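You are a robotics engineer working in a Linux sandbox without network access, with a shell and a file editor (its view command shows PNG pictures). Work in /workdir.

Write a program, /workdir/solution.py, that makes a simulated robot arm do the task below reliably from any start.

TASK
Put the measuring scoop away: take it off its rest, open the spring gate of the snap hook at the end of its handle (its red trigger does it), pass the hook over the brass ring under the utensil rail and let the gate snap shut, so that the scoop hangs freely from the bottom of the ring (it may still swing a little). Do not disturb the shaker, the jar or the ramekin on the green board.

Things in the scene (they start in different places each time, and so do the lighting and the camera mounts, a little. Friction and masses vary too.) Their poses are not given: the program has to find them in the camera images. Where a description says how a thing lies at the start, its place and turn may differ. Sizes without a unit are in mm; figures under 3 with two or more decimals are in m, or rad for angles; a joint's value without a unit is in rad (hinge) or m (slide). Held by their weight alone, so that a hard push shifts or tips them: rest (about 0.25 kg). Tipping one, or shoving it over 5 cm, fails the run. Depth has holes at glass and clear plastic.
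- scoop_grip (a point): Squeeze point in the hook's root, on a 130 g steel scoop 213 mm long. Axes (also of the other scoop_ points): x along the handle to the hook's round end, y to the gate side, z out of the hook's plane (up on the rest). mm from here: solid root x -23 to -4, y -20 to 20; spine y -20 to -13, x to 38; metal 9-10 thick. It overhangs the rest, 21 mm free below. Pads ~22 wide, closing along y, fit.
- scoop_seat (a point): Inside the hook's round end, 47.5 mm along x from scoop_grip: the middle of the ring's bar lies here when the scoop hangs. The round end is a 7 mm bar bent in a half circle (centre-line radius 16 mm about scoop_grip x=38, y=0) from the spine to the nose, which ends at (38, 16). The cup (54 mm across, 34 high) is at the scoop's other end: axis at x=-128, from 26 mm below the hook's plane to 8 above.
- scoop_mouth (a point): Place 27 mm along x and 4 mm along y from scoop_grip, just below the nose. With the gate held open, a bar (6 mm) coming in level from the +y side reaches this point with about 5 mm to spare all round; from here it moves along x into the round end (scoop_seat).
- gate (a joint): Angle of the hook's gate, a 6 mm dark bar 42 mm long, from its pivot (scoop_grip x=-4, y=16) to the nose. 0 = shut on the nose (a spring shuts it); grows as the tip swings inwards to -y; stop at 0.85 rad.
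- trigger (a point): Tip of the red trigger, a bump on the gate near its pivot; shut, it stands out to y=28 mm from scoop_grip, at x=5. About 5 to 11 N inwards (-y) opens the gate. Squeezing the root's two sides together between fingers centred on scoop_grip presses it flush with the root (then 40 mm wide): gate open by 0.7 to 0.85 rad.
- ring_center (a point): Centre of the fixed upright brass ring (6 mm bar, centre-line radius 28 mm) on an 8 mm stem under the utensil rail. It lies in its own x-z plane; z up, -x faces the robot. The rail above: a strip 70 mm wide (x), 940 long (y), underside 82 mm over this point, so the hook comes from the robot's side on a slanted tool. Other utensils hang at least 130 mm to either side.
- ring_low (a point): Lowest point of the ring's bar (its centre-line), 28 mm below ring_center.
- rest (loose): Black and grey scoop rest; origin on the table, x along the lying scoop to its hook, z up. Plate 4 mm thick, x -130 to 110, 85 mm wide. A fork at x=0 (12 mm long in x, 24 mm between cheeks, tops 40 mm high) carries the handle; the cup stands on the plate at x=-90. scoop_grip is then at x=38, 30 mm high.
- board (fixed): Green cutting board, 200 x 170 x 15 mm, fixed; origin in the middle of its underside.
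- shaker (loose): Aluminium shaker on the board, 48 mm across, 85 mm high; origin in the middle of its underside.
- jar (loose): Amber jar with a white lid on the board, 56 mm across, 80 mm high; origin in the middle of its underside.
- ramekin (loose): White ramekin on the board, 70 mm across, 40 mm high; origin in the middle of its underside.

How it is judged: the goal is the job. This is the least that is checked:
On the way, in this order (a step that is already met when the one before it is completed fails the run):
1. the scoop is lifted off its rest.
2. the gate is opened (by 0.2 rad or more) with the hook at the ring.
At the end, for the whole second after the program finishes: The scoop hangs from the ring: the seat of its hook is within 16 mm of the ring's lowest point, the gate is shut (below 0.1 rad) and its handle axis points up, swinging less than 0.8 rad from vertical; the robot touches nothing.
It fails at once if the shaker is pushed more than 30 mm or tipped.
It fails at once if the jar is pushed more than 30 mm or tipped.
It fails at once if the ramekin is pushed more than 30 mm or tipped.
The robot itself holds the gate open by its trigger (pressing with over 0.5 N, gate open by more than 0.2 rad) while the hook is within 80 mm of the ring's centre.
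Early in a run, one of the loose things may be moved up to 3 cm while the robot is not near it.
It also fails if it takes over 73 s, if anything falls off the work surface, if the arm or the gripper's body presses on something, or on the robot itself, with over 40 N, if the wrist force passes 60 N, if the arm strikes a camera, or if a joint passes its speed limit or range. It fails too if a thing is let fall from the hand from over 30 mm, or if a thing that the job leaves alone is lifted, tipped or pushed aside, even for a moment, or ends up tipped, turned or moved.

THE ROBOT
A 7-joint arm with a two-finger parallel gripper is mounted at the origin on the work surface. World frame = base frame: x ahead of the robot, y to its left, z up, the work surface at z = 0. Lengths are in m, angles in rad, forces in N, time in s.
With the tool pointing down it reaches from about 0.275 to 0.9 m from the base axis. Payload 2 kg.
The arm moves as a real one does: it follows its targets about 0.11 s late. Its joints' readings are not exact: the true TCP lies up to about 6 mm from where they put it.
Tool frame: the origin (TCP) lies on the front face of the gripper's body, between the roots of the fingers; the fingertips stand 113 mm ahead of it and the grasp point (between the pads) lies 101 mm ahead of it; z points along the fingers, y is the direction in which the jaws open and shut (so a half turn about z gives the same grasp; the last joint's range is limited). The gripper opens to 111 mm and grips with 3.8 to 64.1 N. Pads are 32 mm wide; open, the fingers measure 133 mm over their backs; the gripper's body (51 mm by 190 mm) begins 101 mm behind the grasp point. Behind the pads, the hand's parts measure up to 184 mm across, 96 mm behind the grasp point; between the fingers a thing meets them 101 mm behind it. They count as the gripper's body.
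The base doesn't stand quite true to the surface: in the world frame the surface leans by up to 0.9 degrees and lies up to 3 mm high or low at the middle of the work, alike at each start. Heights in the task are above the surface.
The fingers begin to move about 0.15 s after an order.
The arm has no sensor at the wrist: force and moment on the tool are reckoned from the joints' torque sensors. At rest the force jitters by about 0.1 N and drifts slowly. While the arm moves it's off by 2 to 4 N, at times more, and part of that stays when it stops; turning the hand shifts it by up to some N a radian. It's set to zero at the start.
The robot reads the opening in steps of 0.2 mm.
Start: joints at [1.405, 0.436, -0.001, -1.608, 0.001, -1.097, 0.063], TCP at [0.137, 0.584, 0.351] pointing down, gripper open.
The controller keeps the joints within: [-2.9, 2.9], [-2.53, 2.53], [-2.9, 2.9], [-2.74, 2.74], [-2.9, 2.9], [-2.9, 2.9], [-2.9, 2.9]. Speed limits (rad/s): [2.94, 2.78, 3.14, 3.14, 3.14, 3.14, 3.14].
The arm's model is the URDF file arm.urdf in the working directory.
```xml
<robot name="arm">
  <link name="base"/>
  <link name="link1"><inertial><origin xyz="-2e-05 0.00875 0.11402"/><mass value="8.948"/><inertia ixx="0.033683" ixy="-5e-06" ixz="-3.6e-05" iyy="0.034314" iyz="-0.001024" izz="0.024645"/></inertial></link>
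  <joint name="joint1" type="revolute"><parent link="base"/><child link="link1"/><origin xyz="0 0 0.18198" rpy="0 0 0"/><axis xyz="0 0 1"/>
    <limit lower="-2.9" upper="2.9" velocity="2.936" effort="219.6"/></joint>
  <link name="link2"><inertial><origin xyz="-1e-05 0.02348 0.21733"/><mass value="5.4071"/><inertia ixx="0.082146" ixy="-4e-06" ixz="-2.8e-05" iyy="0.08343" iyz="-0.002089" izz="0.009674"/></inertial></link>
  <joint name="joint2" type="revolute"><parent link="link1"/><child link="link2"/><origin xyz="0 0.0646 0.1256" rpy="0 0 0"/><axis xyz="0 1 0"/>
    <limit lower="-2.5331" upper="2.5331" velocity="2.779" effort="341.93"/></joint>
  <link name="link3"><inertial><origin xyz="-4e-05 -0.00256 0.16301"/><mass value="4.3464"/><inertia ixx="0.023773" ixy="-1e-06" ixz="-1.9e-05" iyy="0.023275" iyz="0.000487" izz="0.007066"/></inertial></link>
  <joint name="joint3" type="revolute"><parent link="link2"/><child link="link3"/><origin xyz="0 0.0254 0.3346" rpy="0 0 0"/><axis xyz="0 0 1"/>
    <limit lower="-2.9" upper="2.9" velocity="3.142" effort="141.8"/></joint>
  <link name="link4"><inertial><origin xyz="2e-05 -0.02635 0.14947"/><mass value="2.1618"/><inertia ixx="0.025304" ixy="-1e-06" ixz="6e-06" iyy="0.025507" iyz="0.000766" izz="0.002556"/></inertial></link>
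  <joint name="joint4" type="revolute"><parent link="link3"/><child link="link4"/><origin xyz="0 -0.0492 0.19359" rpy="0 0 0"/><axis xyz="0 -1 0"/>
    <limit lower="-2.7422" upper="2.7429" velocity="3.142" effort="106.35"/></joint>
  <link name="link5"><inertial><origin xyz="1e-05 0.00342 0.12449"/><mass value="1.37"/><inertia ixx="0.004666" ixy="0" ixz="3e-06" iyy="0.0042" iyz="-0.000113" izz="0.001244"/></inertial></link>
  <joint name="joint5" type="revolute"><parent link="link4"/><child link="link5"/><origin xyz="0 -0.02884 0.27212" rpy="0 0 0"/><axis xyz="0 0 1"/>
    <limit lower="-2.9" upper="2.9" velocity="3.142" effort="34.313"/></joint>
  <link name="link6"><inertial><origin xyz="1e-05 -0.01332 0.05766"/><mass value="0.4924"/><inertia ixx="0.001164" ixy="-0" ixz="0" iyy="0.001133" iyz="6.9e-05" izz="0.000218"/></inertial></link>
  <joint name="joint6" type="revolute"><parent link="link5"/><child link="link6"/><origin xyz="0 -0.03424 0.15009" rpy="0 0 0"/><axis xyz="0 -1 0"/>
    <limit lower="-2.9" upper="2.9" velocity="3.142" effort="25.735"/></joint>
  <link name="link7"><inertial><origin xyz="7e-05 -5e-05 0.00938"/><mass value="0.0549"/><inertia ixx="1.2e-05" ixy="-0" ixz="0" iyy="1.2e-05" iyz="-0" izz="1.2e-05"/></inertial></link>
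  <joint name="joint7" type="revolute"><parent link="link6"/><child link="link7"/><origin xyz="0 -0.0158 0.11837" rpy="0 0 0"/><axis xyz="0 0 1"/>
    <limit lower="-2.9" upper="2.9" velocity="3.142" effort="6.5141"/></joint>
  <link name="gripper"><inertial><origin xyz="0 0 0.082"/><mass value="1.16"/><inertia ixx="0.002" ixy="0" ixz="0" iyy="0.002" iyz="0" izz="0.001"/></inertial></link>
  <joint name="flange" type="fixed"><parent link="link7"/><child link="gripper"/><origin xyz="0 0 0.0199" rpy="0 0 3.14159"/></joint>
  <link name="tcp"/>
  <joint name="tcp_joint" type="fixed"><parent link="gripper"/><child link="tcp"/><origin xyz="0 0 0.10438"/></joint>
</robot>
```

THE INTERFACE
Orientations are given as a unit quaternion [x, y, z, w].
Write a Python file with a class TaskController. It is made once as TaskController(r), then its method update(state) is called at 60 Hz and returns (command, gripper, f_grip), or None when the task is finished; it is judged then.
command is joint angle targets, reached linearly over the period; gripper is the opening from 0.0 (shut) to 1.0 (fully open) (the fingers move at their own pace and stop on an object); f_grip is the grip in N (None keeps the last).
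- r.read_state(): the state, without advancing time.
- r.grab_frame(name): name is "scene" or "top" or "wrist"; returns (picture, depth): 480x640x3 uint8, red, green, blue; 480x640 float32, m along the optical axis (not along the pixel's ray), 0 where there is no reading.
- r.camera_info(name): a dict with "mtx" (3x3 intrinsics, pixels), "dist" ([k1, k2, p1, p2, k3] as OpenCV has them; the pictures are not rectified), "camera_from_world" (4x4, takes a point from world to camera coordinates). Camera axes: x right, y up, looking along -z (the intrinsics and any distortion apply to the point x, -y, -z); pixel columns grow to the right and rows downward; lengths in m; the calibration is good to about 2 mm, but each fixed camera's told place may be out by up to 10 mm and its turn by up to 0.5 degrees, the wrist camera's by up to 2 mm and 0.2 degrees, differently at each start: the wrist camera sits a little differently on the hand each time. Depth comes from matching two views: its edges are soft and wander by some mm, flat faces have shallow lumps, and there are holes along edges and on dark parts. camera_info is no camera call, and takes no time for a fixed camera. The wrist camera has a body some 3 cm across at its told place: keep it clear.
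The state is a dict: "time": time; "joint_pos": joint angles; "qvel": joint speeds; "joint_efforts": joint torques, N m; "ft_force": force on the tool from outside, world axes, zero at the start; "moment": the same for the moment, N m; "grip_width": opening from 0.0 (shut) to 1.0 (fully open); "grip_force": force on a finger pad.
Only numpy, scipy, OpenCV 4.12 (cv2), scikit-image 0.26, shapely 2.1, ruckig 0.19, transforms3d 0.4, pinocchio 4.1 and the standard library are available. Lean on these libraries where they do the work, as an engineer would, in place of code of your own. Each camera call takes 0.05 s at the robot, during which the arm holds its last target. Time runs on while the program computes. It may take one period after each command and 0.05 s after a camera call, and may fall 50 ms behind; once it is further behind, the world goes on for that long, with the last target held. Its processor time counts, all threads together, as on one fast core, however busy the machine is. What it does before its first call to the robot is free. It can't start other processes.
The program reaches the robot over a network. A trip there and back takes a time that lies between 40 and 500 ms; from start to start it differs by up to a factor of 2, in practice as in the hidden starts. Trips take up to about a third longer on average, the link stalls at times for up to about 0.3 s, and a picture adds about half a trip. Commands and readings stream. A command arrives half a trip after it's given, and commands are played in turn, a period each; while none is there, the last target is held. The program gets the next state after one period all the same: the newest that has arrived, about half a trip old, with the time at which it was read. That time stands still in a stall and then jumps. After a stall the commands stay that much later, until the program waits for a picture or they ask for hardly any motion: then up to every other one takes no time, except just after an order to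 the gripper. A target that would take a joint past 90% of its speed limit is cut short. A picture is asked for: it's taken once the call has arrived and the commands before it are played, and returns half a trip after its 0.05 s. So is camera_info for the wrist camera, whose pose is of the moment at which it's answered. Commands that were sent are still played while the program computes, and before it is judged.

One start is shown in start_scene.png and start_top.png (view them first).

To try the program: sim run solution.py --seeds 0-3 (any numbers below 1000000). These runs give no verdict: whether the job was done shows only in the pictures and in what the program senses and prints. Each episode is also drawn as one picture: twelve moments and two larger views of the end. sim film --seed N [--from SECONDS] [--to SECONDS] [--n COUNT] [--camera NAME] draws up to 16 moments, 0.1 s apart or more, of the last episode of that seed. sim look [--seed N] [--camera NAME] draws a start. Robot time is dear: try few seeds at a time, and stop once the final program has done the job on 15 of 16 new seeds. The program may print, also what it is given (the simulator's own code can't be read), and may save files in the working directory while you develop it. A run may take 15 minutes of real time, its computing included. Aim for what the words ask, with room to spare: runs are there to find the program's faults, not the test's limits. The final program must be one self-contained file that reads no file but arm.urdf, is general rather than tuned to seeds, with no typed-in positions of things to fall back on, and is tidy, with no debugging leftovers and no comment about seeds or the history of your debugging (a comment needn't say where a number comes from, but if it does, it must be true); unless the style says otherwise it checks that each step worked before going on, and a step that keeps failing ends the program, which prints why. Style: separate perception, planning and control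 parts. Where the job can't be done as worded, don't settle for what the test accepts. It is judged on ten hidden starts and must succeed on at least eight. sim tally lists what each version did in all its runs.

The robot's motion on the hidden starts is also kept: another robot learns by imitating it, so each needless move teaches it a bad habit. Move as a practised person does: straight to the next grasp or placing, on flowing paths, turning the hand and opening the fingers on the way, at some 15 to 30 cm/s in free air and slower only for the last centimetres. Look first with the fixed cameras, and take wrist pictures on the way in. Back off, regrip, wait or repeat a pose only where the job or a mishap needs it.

View /workdir/start_scene.png

View /workdir/start_top.png

```bash
cd /workdir; ls -la; sim --help; sim run --help; sim look --help; sim film --help; nproc; python3 -V
```

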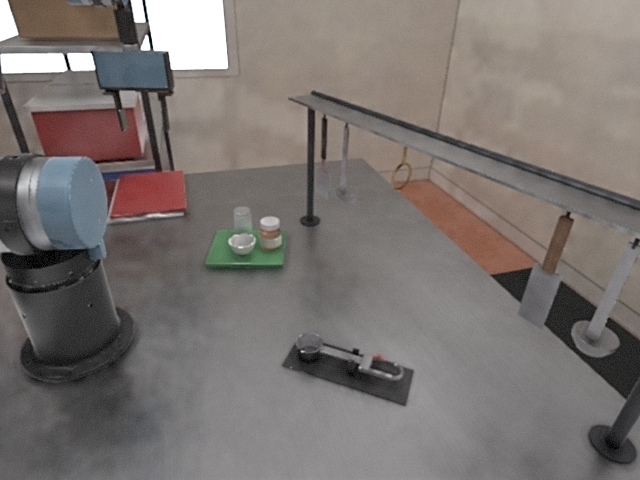

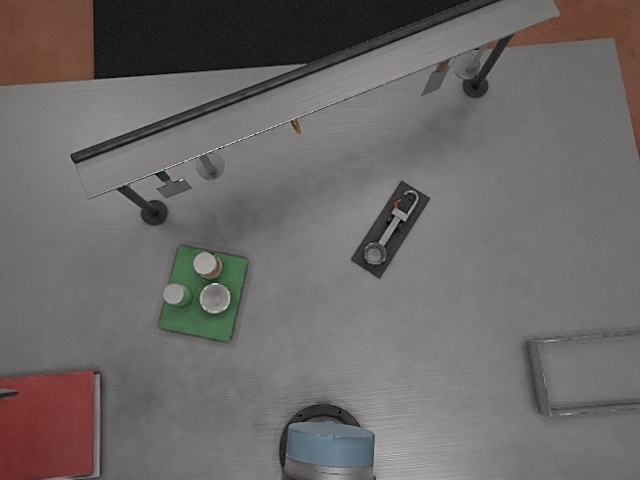

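```text
total 788
drwxr-xr-x  3 agent agent   4096 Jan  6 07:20 .
drwxr-xr-x 23 root  root    4096 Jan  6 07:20 ..
-rw-r--r--  1 agent agent   3482 Jan  1  1970 arm.urdf
drwxr-xr-x  2 agent agent   4096 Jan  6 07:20 pics
-rw-r--r--  1 agent agent 409004 Jan  1  1970 start_scene.png
-rw-r--r--  1 agent agent 378730 Jan  1  1970 start_top.png
usage: sim [-h] {run,look,film,tally} ...

positional arguments:
  {run,look,film,tally}

options:
  -h, --help            show this help message and exit
usage: sim run [-h] [--seeds SEEDS] [--film] program

positional arguments:
  program

options:
  -h, --help     show this help message and exit
  --seeds SEEDS
  --film
usage: sim look [-h] [--seed SEED] [--camera CAMERA]

options:
  -h, --help       show this help message and exit
  --seed SEED
  --camera CAMERA
usage: sim film [-h] [--seed SEED] [--from START] [--to STOP] [--n N]
                [--camera CAMERA]

options:
  -h, --help       show this help message and exit
  --seed SEED
  --from START
  --to STOP
  --n N
  --camera CAMERA
4
Python 3.13.15
```

```bash
cd /workdir; for s in 0 1 2 3 4 5; do sim look --seed $s; done; sim look --seed 0 --camera wrist; ls pics; sim tally; python3 -c "import cv2, pinocchio, ruckig, scipy, matplotlib; print('ok')"
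```

```text
picture: /workdir/pics/look_1.png
picture: /workdir/pics/look_2.png
picture: /workdir/pics/look_3.png
picture: /workdir/pics/look_4.png
picture: /workdir/pics/look_5.png
picture: /workdir/pics/look_6.png
picture: /workdir/pics/look_7.png
look_1.png
look_2.png
look_3.png
look_4.png
look_5.png
look_6.png
look_7.png
no runs yet
Traceback (most recent call last):
  File "<string>", line 1, in <module>
    import cv2, pinocchio, ruckig, scipy, matplotlib; print('ok')
    ^^^^^^^^^^^^^^^^^^^^^^^^^^^^^^^^^^^^^^^^^^^^^^^^
ModuleNotFoundError: No module named 'matplotlib'
```

```bash
cd /workdir; python3 -c "
import cv2,numpy as np
I=[cv2.imread(f'pics/look_{i}.png') for i in range(1,8)]
print([i.shape for i in I])
cv2.imwrite('m.png',np.vstack([np.hstack(I[0:3]),np.hstack(I[3:6])]))
"
```

View /workdir/m.png

View /workdir/pics/look_7.png

```text
[(480, 640, 3), (480, 640, 3), (480, 640, 3), (480, 640, 3), (480, 640, 3), (480, 640, 3), (480, 640, 3)]
```

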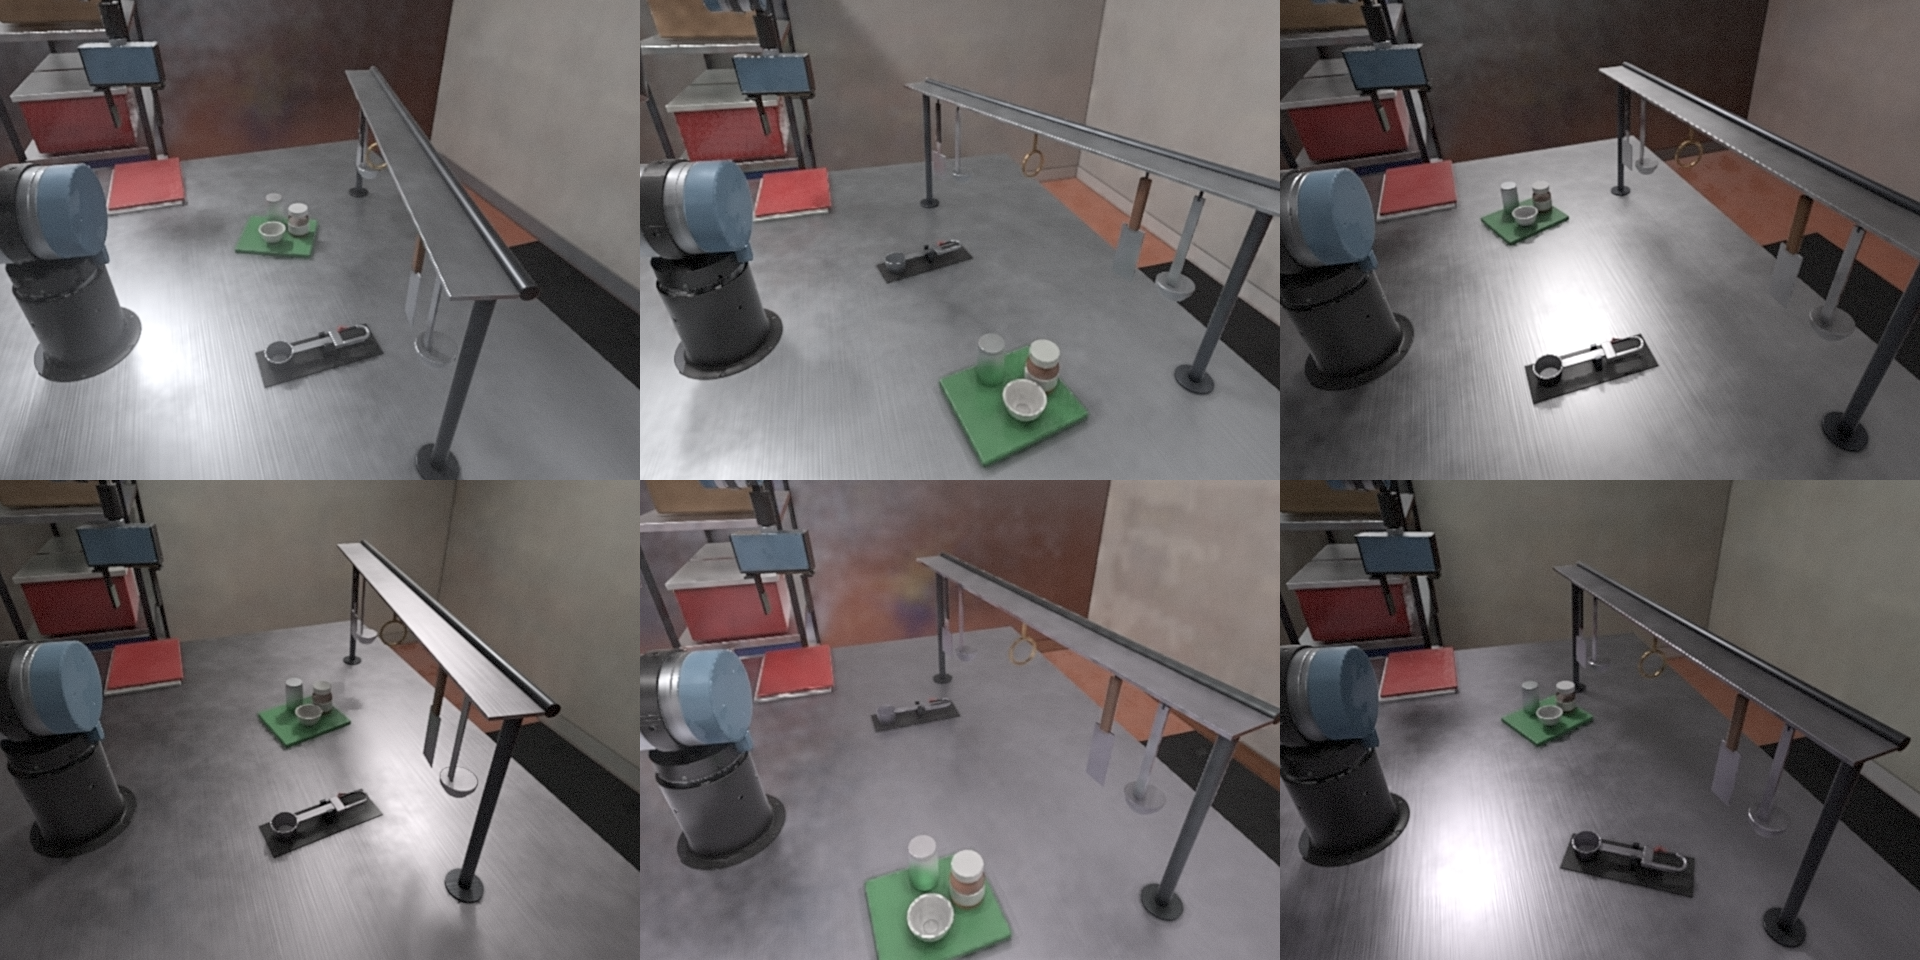

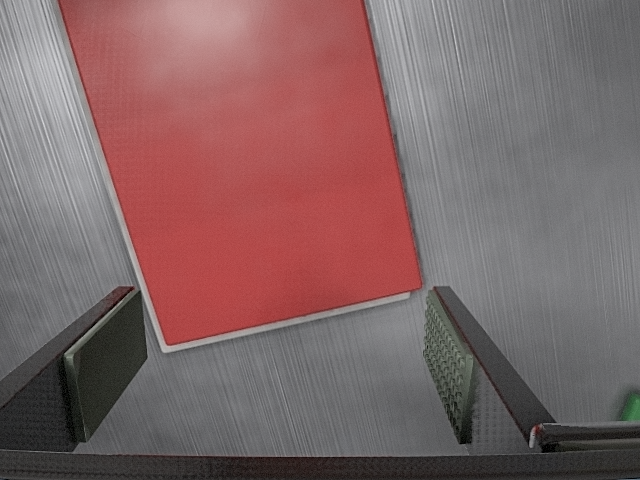

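```bash
cd /workdir; mkdir -p data dev; cat > dev/grab.py <<'E'
import numpy as np, pickle, time, os
class TaskController:
    def __init__(s,r):
        s.r=r; d={}
        st=r.read_state(); print(st)
        for n in ['scene','top','wrist']:
            d[n]=(*r.grab_frame(n), r.camera_info(n)); print(n, r.read_state()['time'])
        d['state']=r.read_state()
        pickle.dump(d,open('/workdir/data/start_%d.pkl'%time.time_ns(),'wb'))
        np.set_printoptions(precision=4,suppress=True)
        print(d['wrist'][2])
    def update(s,st): return None
E
time sim run dev/grab.py --seeds 0-7; ls -la data pics
```

```text
seed 0: ran (2.49 s)
  peaks (forces smoothed over 0.04 s; joint_speed as a share of its limit): {'wrist_N': 0.02, 'joint_speed': 0.0}
  printed:
    {'time': 0.0, 'joint_pos': array([ 1.40540823e+00,  4.36969228e-01, -1.12356003e-03, -1.60822709e+00,
            7.33589279e-04, -1.09713942e+00,  6.30061441e-02]), 'qvel': array([-0.00177212, -0.00061907, -0.0013513 ,  0.00015459,  0.00091588,
            0.0028825 ,  0.00038935]), 'joint_efforts': array([-4.53969220e-01, -3.90495236e+01, -2.21842542e+00,  1.53453355e+01,
           -7.50855807e-01,  3.77514321e-02,  8.26231974e-03]), 'ft_force': array([0., 0., 0.]), 'moment': array([-0.00140202, -0.00090688, -0.00210886]), 'grip_force': 0.0, 'grip_width': 0.99950530670984}
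    scene 0.2333
    top 0.575
    wrist 1.0833
    {'mtx': array([[532.3503,   0.    , 327.0551],
           [  0.    , 532.3503, 251.275 ],
           [  0.    ,   0.    ,   1.    ]]), 'dist': array([-0.0872,  0.    ,  0.    ,  0.    ,  0.    ]), 'camera_from_world': array([[ 0.9737, -0.228 , -0.0008, -0.0181],
           [ 0.2205,  0.9423, -0.2517, -0.5479],
           [ 0.0582,  0.2449,  0.9678, -0.5912],
           [ 0.    ,  0.    ,  0.    ,  1.    ]])}
seed 1: ran (2.22 s)
  peaks (forces smoothed over 0.04 s; joint_speed as a share of its limit): {'wrist_N': 0.02, 'joint_speed': 0.0}
  printed:
    {'time': 0.0, 'joint_pos': array([ 1.40541220e+00,  4.36972861e-01, -1.12908816e-03, -1.60823104e+00,
            7.34709057e-04, -1.09712893e+00,  6.29983090e-02]), 'qvel': array([-1.51571133e-03,  3.21232891e-05,  1.99407209e-03,  1.67150628e-03,
            1.13598490e-03,  1.55152657e-03,  8.91708400e-04]), 'joint_efforts': array([-4.52763347e-01, -3.90405508e+01, -2.21411185e+00,  1.53560166e+01,
           -7.42862918e-01,  4.11976301e-02,  8.12182924e-03]), 'ft_force': array([0., 0., 0.]), 'moment': array([ 0.00208104, -0.00476133,  0.00140869]), 'grip_force': 0.0, 'grip_width': 0.99950530670984}
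    scene 0.175
    top 0.45
    wrist 0.8583
    {'mtx': array([[532.3503,   0.    , 327.0551],
           [  0.    , 532.3503, 251.275 ],
           [  0.    ,   0.    ,   1.    ]]), 'dist': array([-0.0872,  0.    ,  0.    ,  0.    ,  0.    ]), 'camera_from_world': array([[ 0.9737, -0.228 , -0.0008, -0.0181],
           [ 0.2205,  0.9423, -0.2517, -0.5479],
           [ 0.0582,  0.2449,  0.9678, -0.5912],
           [ 0.    ,  0.    ,  0.    ,  1.    ]])}
seed 2: ran (2.28 s)
  peaks (forces smoothed over 0.04 s; joint_speed as a share of its limit): {'wrist_N': 0.02, 'joint_speed': 0.0}
  printed:
    {'time': 0.0, 'joint_pos': array([ 1.40541753e+00,  4.36972996e-01, -1.12653869e-03, -1.60822746e+00,
            7.30396336e-04, -1.09712575e+00,  6.30009507e-02]), 'qvel': array([ 0.00107439,  0.00073173,  0.00115169, -0.00112373,  0.00091953,
            0.00065683,  0.00034969]), 'joint_efforts': array([-4.54131093e-01, -3.90487869e+01, -2.22752247e+00,  1.53452376e+01,
           -7.48397603e-01,  3.83604057e-02, -1.44322216e-03]), 'ft_force': array([0., 0., 0.]), 'moment': array([ 0.0005241 ,  0.00273428, -0.00148919]), 'grip_force': 0.0, 'grip_width': 0.99950530670984}
    scene 0.25
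    top 0.5167
    wrist 0.9
    {'mtx': array([[532.3503,   0.    , 327.0551],
           [  0.    , 532.3503, 251.275 ],
           [  0.    ,   0.    ,   1.    ]]), 'dist': array([-0.0872,  0.    ,  0.    ,  0.    ,  0.    ]), 'camera_from_world': array([[ 0.9737, -0.228 , -0.0008, -0.0181],
           [ 0.2205,  0.9423, -0.2517, -0.5479],
           [ 0.0582,  0.2449,  0.9678, -0.5912],
           [ 0.    ,  0.    ,  0.    ,  1.    ]])}
seed 3: ran (2.37 s)
  peaks (forces smoothed over 0.04 s; joint_speed as a share of its limit): {'wrist_N': 0.02, 'joint_speed': 0.0}
  printed:
    {'time': 0.0, 'joint_pos': array([ 1.40541369e+00,  4.36972283e-01, -1.13049789e-03, -1.60822791e+00,
            7.40044160e-04, -1.09713102e+00,  6.30022007e-02]), 'qvel': array([ 1.59107982e-04,  1.07779602e-03, -2.45155395e-04, -7.15471232e-04,
            7.00120486e-05, -8.46342039e-04,  1.21023631e-04]), 'joint_efforts': array([-4.45021325e-01, -3.90449551e+01, -2.22283785e+00,  1.53370431e+01,
           -7.48630880e-01,  4.35684655e-02,  9.99449870e-03]), 'ft_force': array([0., 0., 0.]), 'moment': array([-0.00138502, -0.00192543, -0.00294432]), 'grip_force': 0.0, 'grip_width': 0.99950530670984}
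    scene 0.2083
    top 0.525
    wrist 0.975
    {'mtx': array([[532.3503,   0.    , 327.0551],
           [  0.    , 532.3503, 251.275 ],
           [  0.    ,   0.    ,   1.    ]]), 'dist': array([-0.0872,  0.    ,  0.    ,  0.    ,  0.    ]), 'camera_from_world': array([[ 0.9737, -0.228 , -0.0008, -0.0181],
           [ 0.2205,  0.9423, -0.2517, -0.5479],
           [ 0.0582,  0.2449,  0.9678, -0.5912],
           [ 0.    ,  0.    ,  0.    ,  1.    ]])}
seed 4: ran (2.18 s)
  peaks (forces smoothed over 0.04 s; joint_speed as a share of its limit): {'wrist_N': 0.02, 'joint_speed': 0.0}
  printed:
    {'time': 0.0, 'joint_pos': array([ 1.40541313e+00,  4.36973027e-01, -1.12765805e-03, -1.60822473e+00,
            7.35535942e-04, -1.09713129e+00,  6.29935986e-02]), 'qvel': array([-0.00052564, -0.00067153, -0.00070412,  0.00056813,  0.00074252,
           -0.00013069,  0.00011648]), 'joint_efforts': array([-4.50911035e-01, -3.90560486e+01, -2.22611681e+00,  1.53468831e+01,
           -7.52712735e-01,  5.01729631e-02, -3.61689080e-03]), 'ft_force': array([0., 0., 0.]), 'moment': array([ 0.00546884, -0.00392795,  0.0058729 ]), 'grip_force': 0.0, 'grip_width': 0.99950530670984}
    scene 0.2
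    top 0.4167
    wrist 0.7917
    {'mtx': array([[532.3503,   0.    , 327.0551],
           [  0.    , 532.3503, 251.275 ],
           [  0.    ,   0.    ,   1.    ]]), 'dist': array([-0.0872,  0.    ,  0.    ,  0.    ,  0.    ]), 'camera_from_world': array([[ 0.9737, -0.228 , -0.0008, -0.0181],
           [ 0.2205,  0.9423, -0.2517, -0.5479],
           [ 0.0582,  0.2449,  0.9678, -0.5912],
           [ 0.    ,  0.    ,  0.    ,  1.    ]])}
seed 5: ran (2.68 s)
  peaks (forces smoothed over 0.04 s; joint_speed as a share of its limit): {'wrist_N': 0.02, 'joint_speed': 0.0}
  printed:
    {'time': 0.0, 'joint_pos': array([ 1.40541399e+00,  4.36968824e-01, -1.12868877e-03, -1.60823396e+00,
            7.36288964e-04, -1.09713627e+00,  6.29923980e-02]), 'qvel': array([-0.00087871, -0.00144719,  0.00063409,  0.00012726,  0.00084291,
           -0.00199096, -0.00090015]), 'joint_efforts': array([-4.47168487e-01, -3.90582280e+01, -2.21789307e+00,  1.53329130e+01,
           -7.54331905e-01,  3.61320162e-02,  1.19239989e-02]), 'ft_force': array([0., 0., 0.]), 'moment': array([-0.00046218,  0.00123711,  0.0019831 ]), 'grip_force': 0.0, 'grip_width': 0.99950530670984}
    scene 0.4333
    top 0.775
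    wrist 1.2833
    {'mtx': array([[532.3503,   0.    , 327.0551],
           [  0.    , 532.3503, 251.275 ],
           [  0.    ,   0.    ,   1.    ]]), 'dist': array([-0.0872,  0.    ,  0.    ,  0.    ,  0.    ]), 'camera_from_world': array([[ 0.9737, -0.228 , -0.0008, -0.0181],
           [ 0.2205,  0.9423, -0.2517, -0.5479],
           [ 0.0582,  0.2449,  0.9678, -0.5912],
           [ 0.    ,  0.    ,  0.    ,  1.    ]])}
seed 6: ran (2.32 s)
  peaks (forces smoothed over 0.04 s; joint_speed as a share of its limit): {'wrist_N': 0.02, 'joint_speed': 0.0}
  printed:
    {'time': 0.0, 'joint_pos': array([ 1.40540788e+00,  4.36968173e-01, -1.12883195e-03, -1.60822961e+00,
            7.29078981e-04, -1.09712644e+00,  6.29992565e-02]), 'qvel': array([ 9.69274262e-05, -8.08798972e-04, -4.58671711e-04,  6.97832042e-04,
            4.26897256e-04, -2.37819980e-04,  2.82532143e-04]), 'joint_efforts': array([-4.43301633e-01, -3.90410158e+01, -2.21804249e+00,  1.53469451e+01,
           -7.58296773e-01,  4.29597624e-02,  1.85716939e-03]), 'ft_force': array([0., 0., 0.]), 'moment': array([0.00240598, 0.00087556, 0.00111591]), 'grip_force': 0.0, 'grip_width': 0.99950530670984}
    scene 0.175
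    top 0.4917
    wrist 0.9417
    {'mtx': array([[532.3503,   0.    , 327.0551],
           [  0.    , 532.3503, 251.275 ],
           [  0.    ,   0.    ,   1.    ]]), 'dist': array([-0.0872,  0.    ,  0.    ,  0.    ,  0.    ]), 'camera_from_world': array([[ 0.9737, -0.228 , -0.0008, -0.0181],
           [ 0.2205,  0.9423, -0.2517, -0.5479],
           [ 0.0582,  0.2449,  0.9678, -0.5912],
           [ 0.    ,  0.    ,  0.    ,  1.    ]])}
seed 7: ran (2.27 s)
  peaks (forces smoothed over 0.04 s; joint_speed as a share of its limit): {'wrist_N': 0.02, 'joint_speed': 0.0}
  printed:
    {'time': 0.0, 'joint_pos': array([ 1.40540933e+00,  4.36973163e-01, -1.12967655e-03, -1.60823548e+00,
            7.35567897e-04, -1.09713499e+00,  6.29990482e-02]), 'qvel': array([ 6.07085177e-05,  2.61043496e-04,  1.53982764e-03, -8.50323924e-04,
            7.16160222e-04,  9.06542077e-04, -5.40151032e-04]), 'joint_efforts': array([-4.35557848e-01, -3.90550087e+01, -2.23296571e+00,  1.53552485e+01,
           -7.53372469e-01,  2.81047178e-02,  8.92180427e-03]), 'ft_force': array([0., 0., 0.]), 'moment': array([-0.00293692,  0.00196681,  0.00532821]), 'grip_force': 0.0, 'grip_width': 0.99950530670984}
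    scene 0.1833
    top 0.475
    wrist 0.8917
    {'mtx': array([[532.3503,   0.    , 327.0551],
           [  0.    , 532.3503, 251.275 ],
           [  0.    ,   0.    ,   1.    ]]), 'dist': array([-0.0872,  0.    ,  0.    ,  0.    ,  0.    ]), 'camera_from_world': array([[ 0.9737, -0.228 , -0.0008, -0.0181],
           [ 0.2205,  0.9423, -0.2517, -0.5479],
           [ 0.0582,  0.2449,  0.9678, -0.5912],
           [ 0.    ,  0.    ,  0.    ,  1.    ]])}
8 run
data:
total 50440
drwxr-xr-x 2 agent agent    4096 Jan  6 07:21 .
drwxr-xr-x 5 agent agent    4096 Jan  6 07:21 ..
-rw-r--r-- 1 agent agent 6453254 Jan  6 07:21 start_1799220075370441816.pkl
-rw-r--r-- 1 agent agent 6453254 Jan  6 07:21 start_1799220075416827775.pkl
-rw-r--r-- 1 agent agent 6453254 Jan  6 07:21 start_1799220075427176241.pkl
-rw-r--r-- 1 agent agent 6453254 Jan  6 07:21 start_1799220075456713585.pkl
-rw-r--r-- 1 agent agent 6453254 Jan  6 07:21 start_1799220078084413040.pkl
-rw-r--r-- 1 agent agent 6453254 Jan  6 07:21 start_1799220078212961542.pkl
-rw-r--r-- 1 agent agent 6453254 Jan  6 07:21 start_1799220078472672869.pkl
-rw-r--r-- 1 agent agent 6453254 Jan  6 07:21 start_1799220078560405790.pkl

pics:
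total 2976
drwxr-xr-x 2 agent agent   4096 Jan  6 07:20 .
drwxr-xr-x 5 agent agent   4096 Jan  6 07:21 ..
-rw-r--r-- 1 agent agent 420360 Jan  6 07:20 look_1.png
-rw-r--r-- 1 agent agent 420728 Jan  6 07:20 look_2.png
-rw-r--r-- 1 agent agent 447468 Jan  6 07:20 look_3.png
-rw-r--r-- 1 agent agent 440862 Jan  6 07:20 look_4.png
-rw-r--r-- 1 agent agent 422251 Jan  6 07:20 look_5.png
-rw-r--r-- 1 agent agent 445122 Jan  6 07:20 look_6.png
-rw-r--r-- 1 agent agent 426249 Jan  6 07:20 look_7.png

real	0m5.947s
user	0m0.021s
sys	0m0.004s
```

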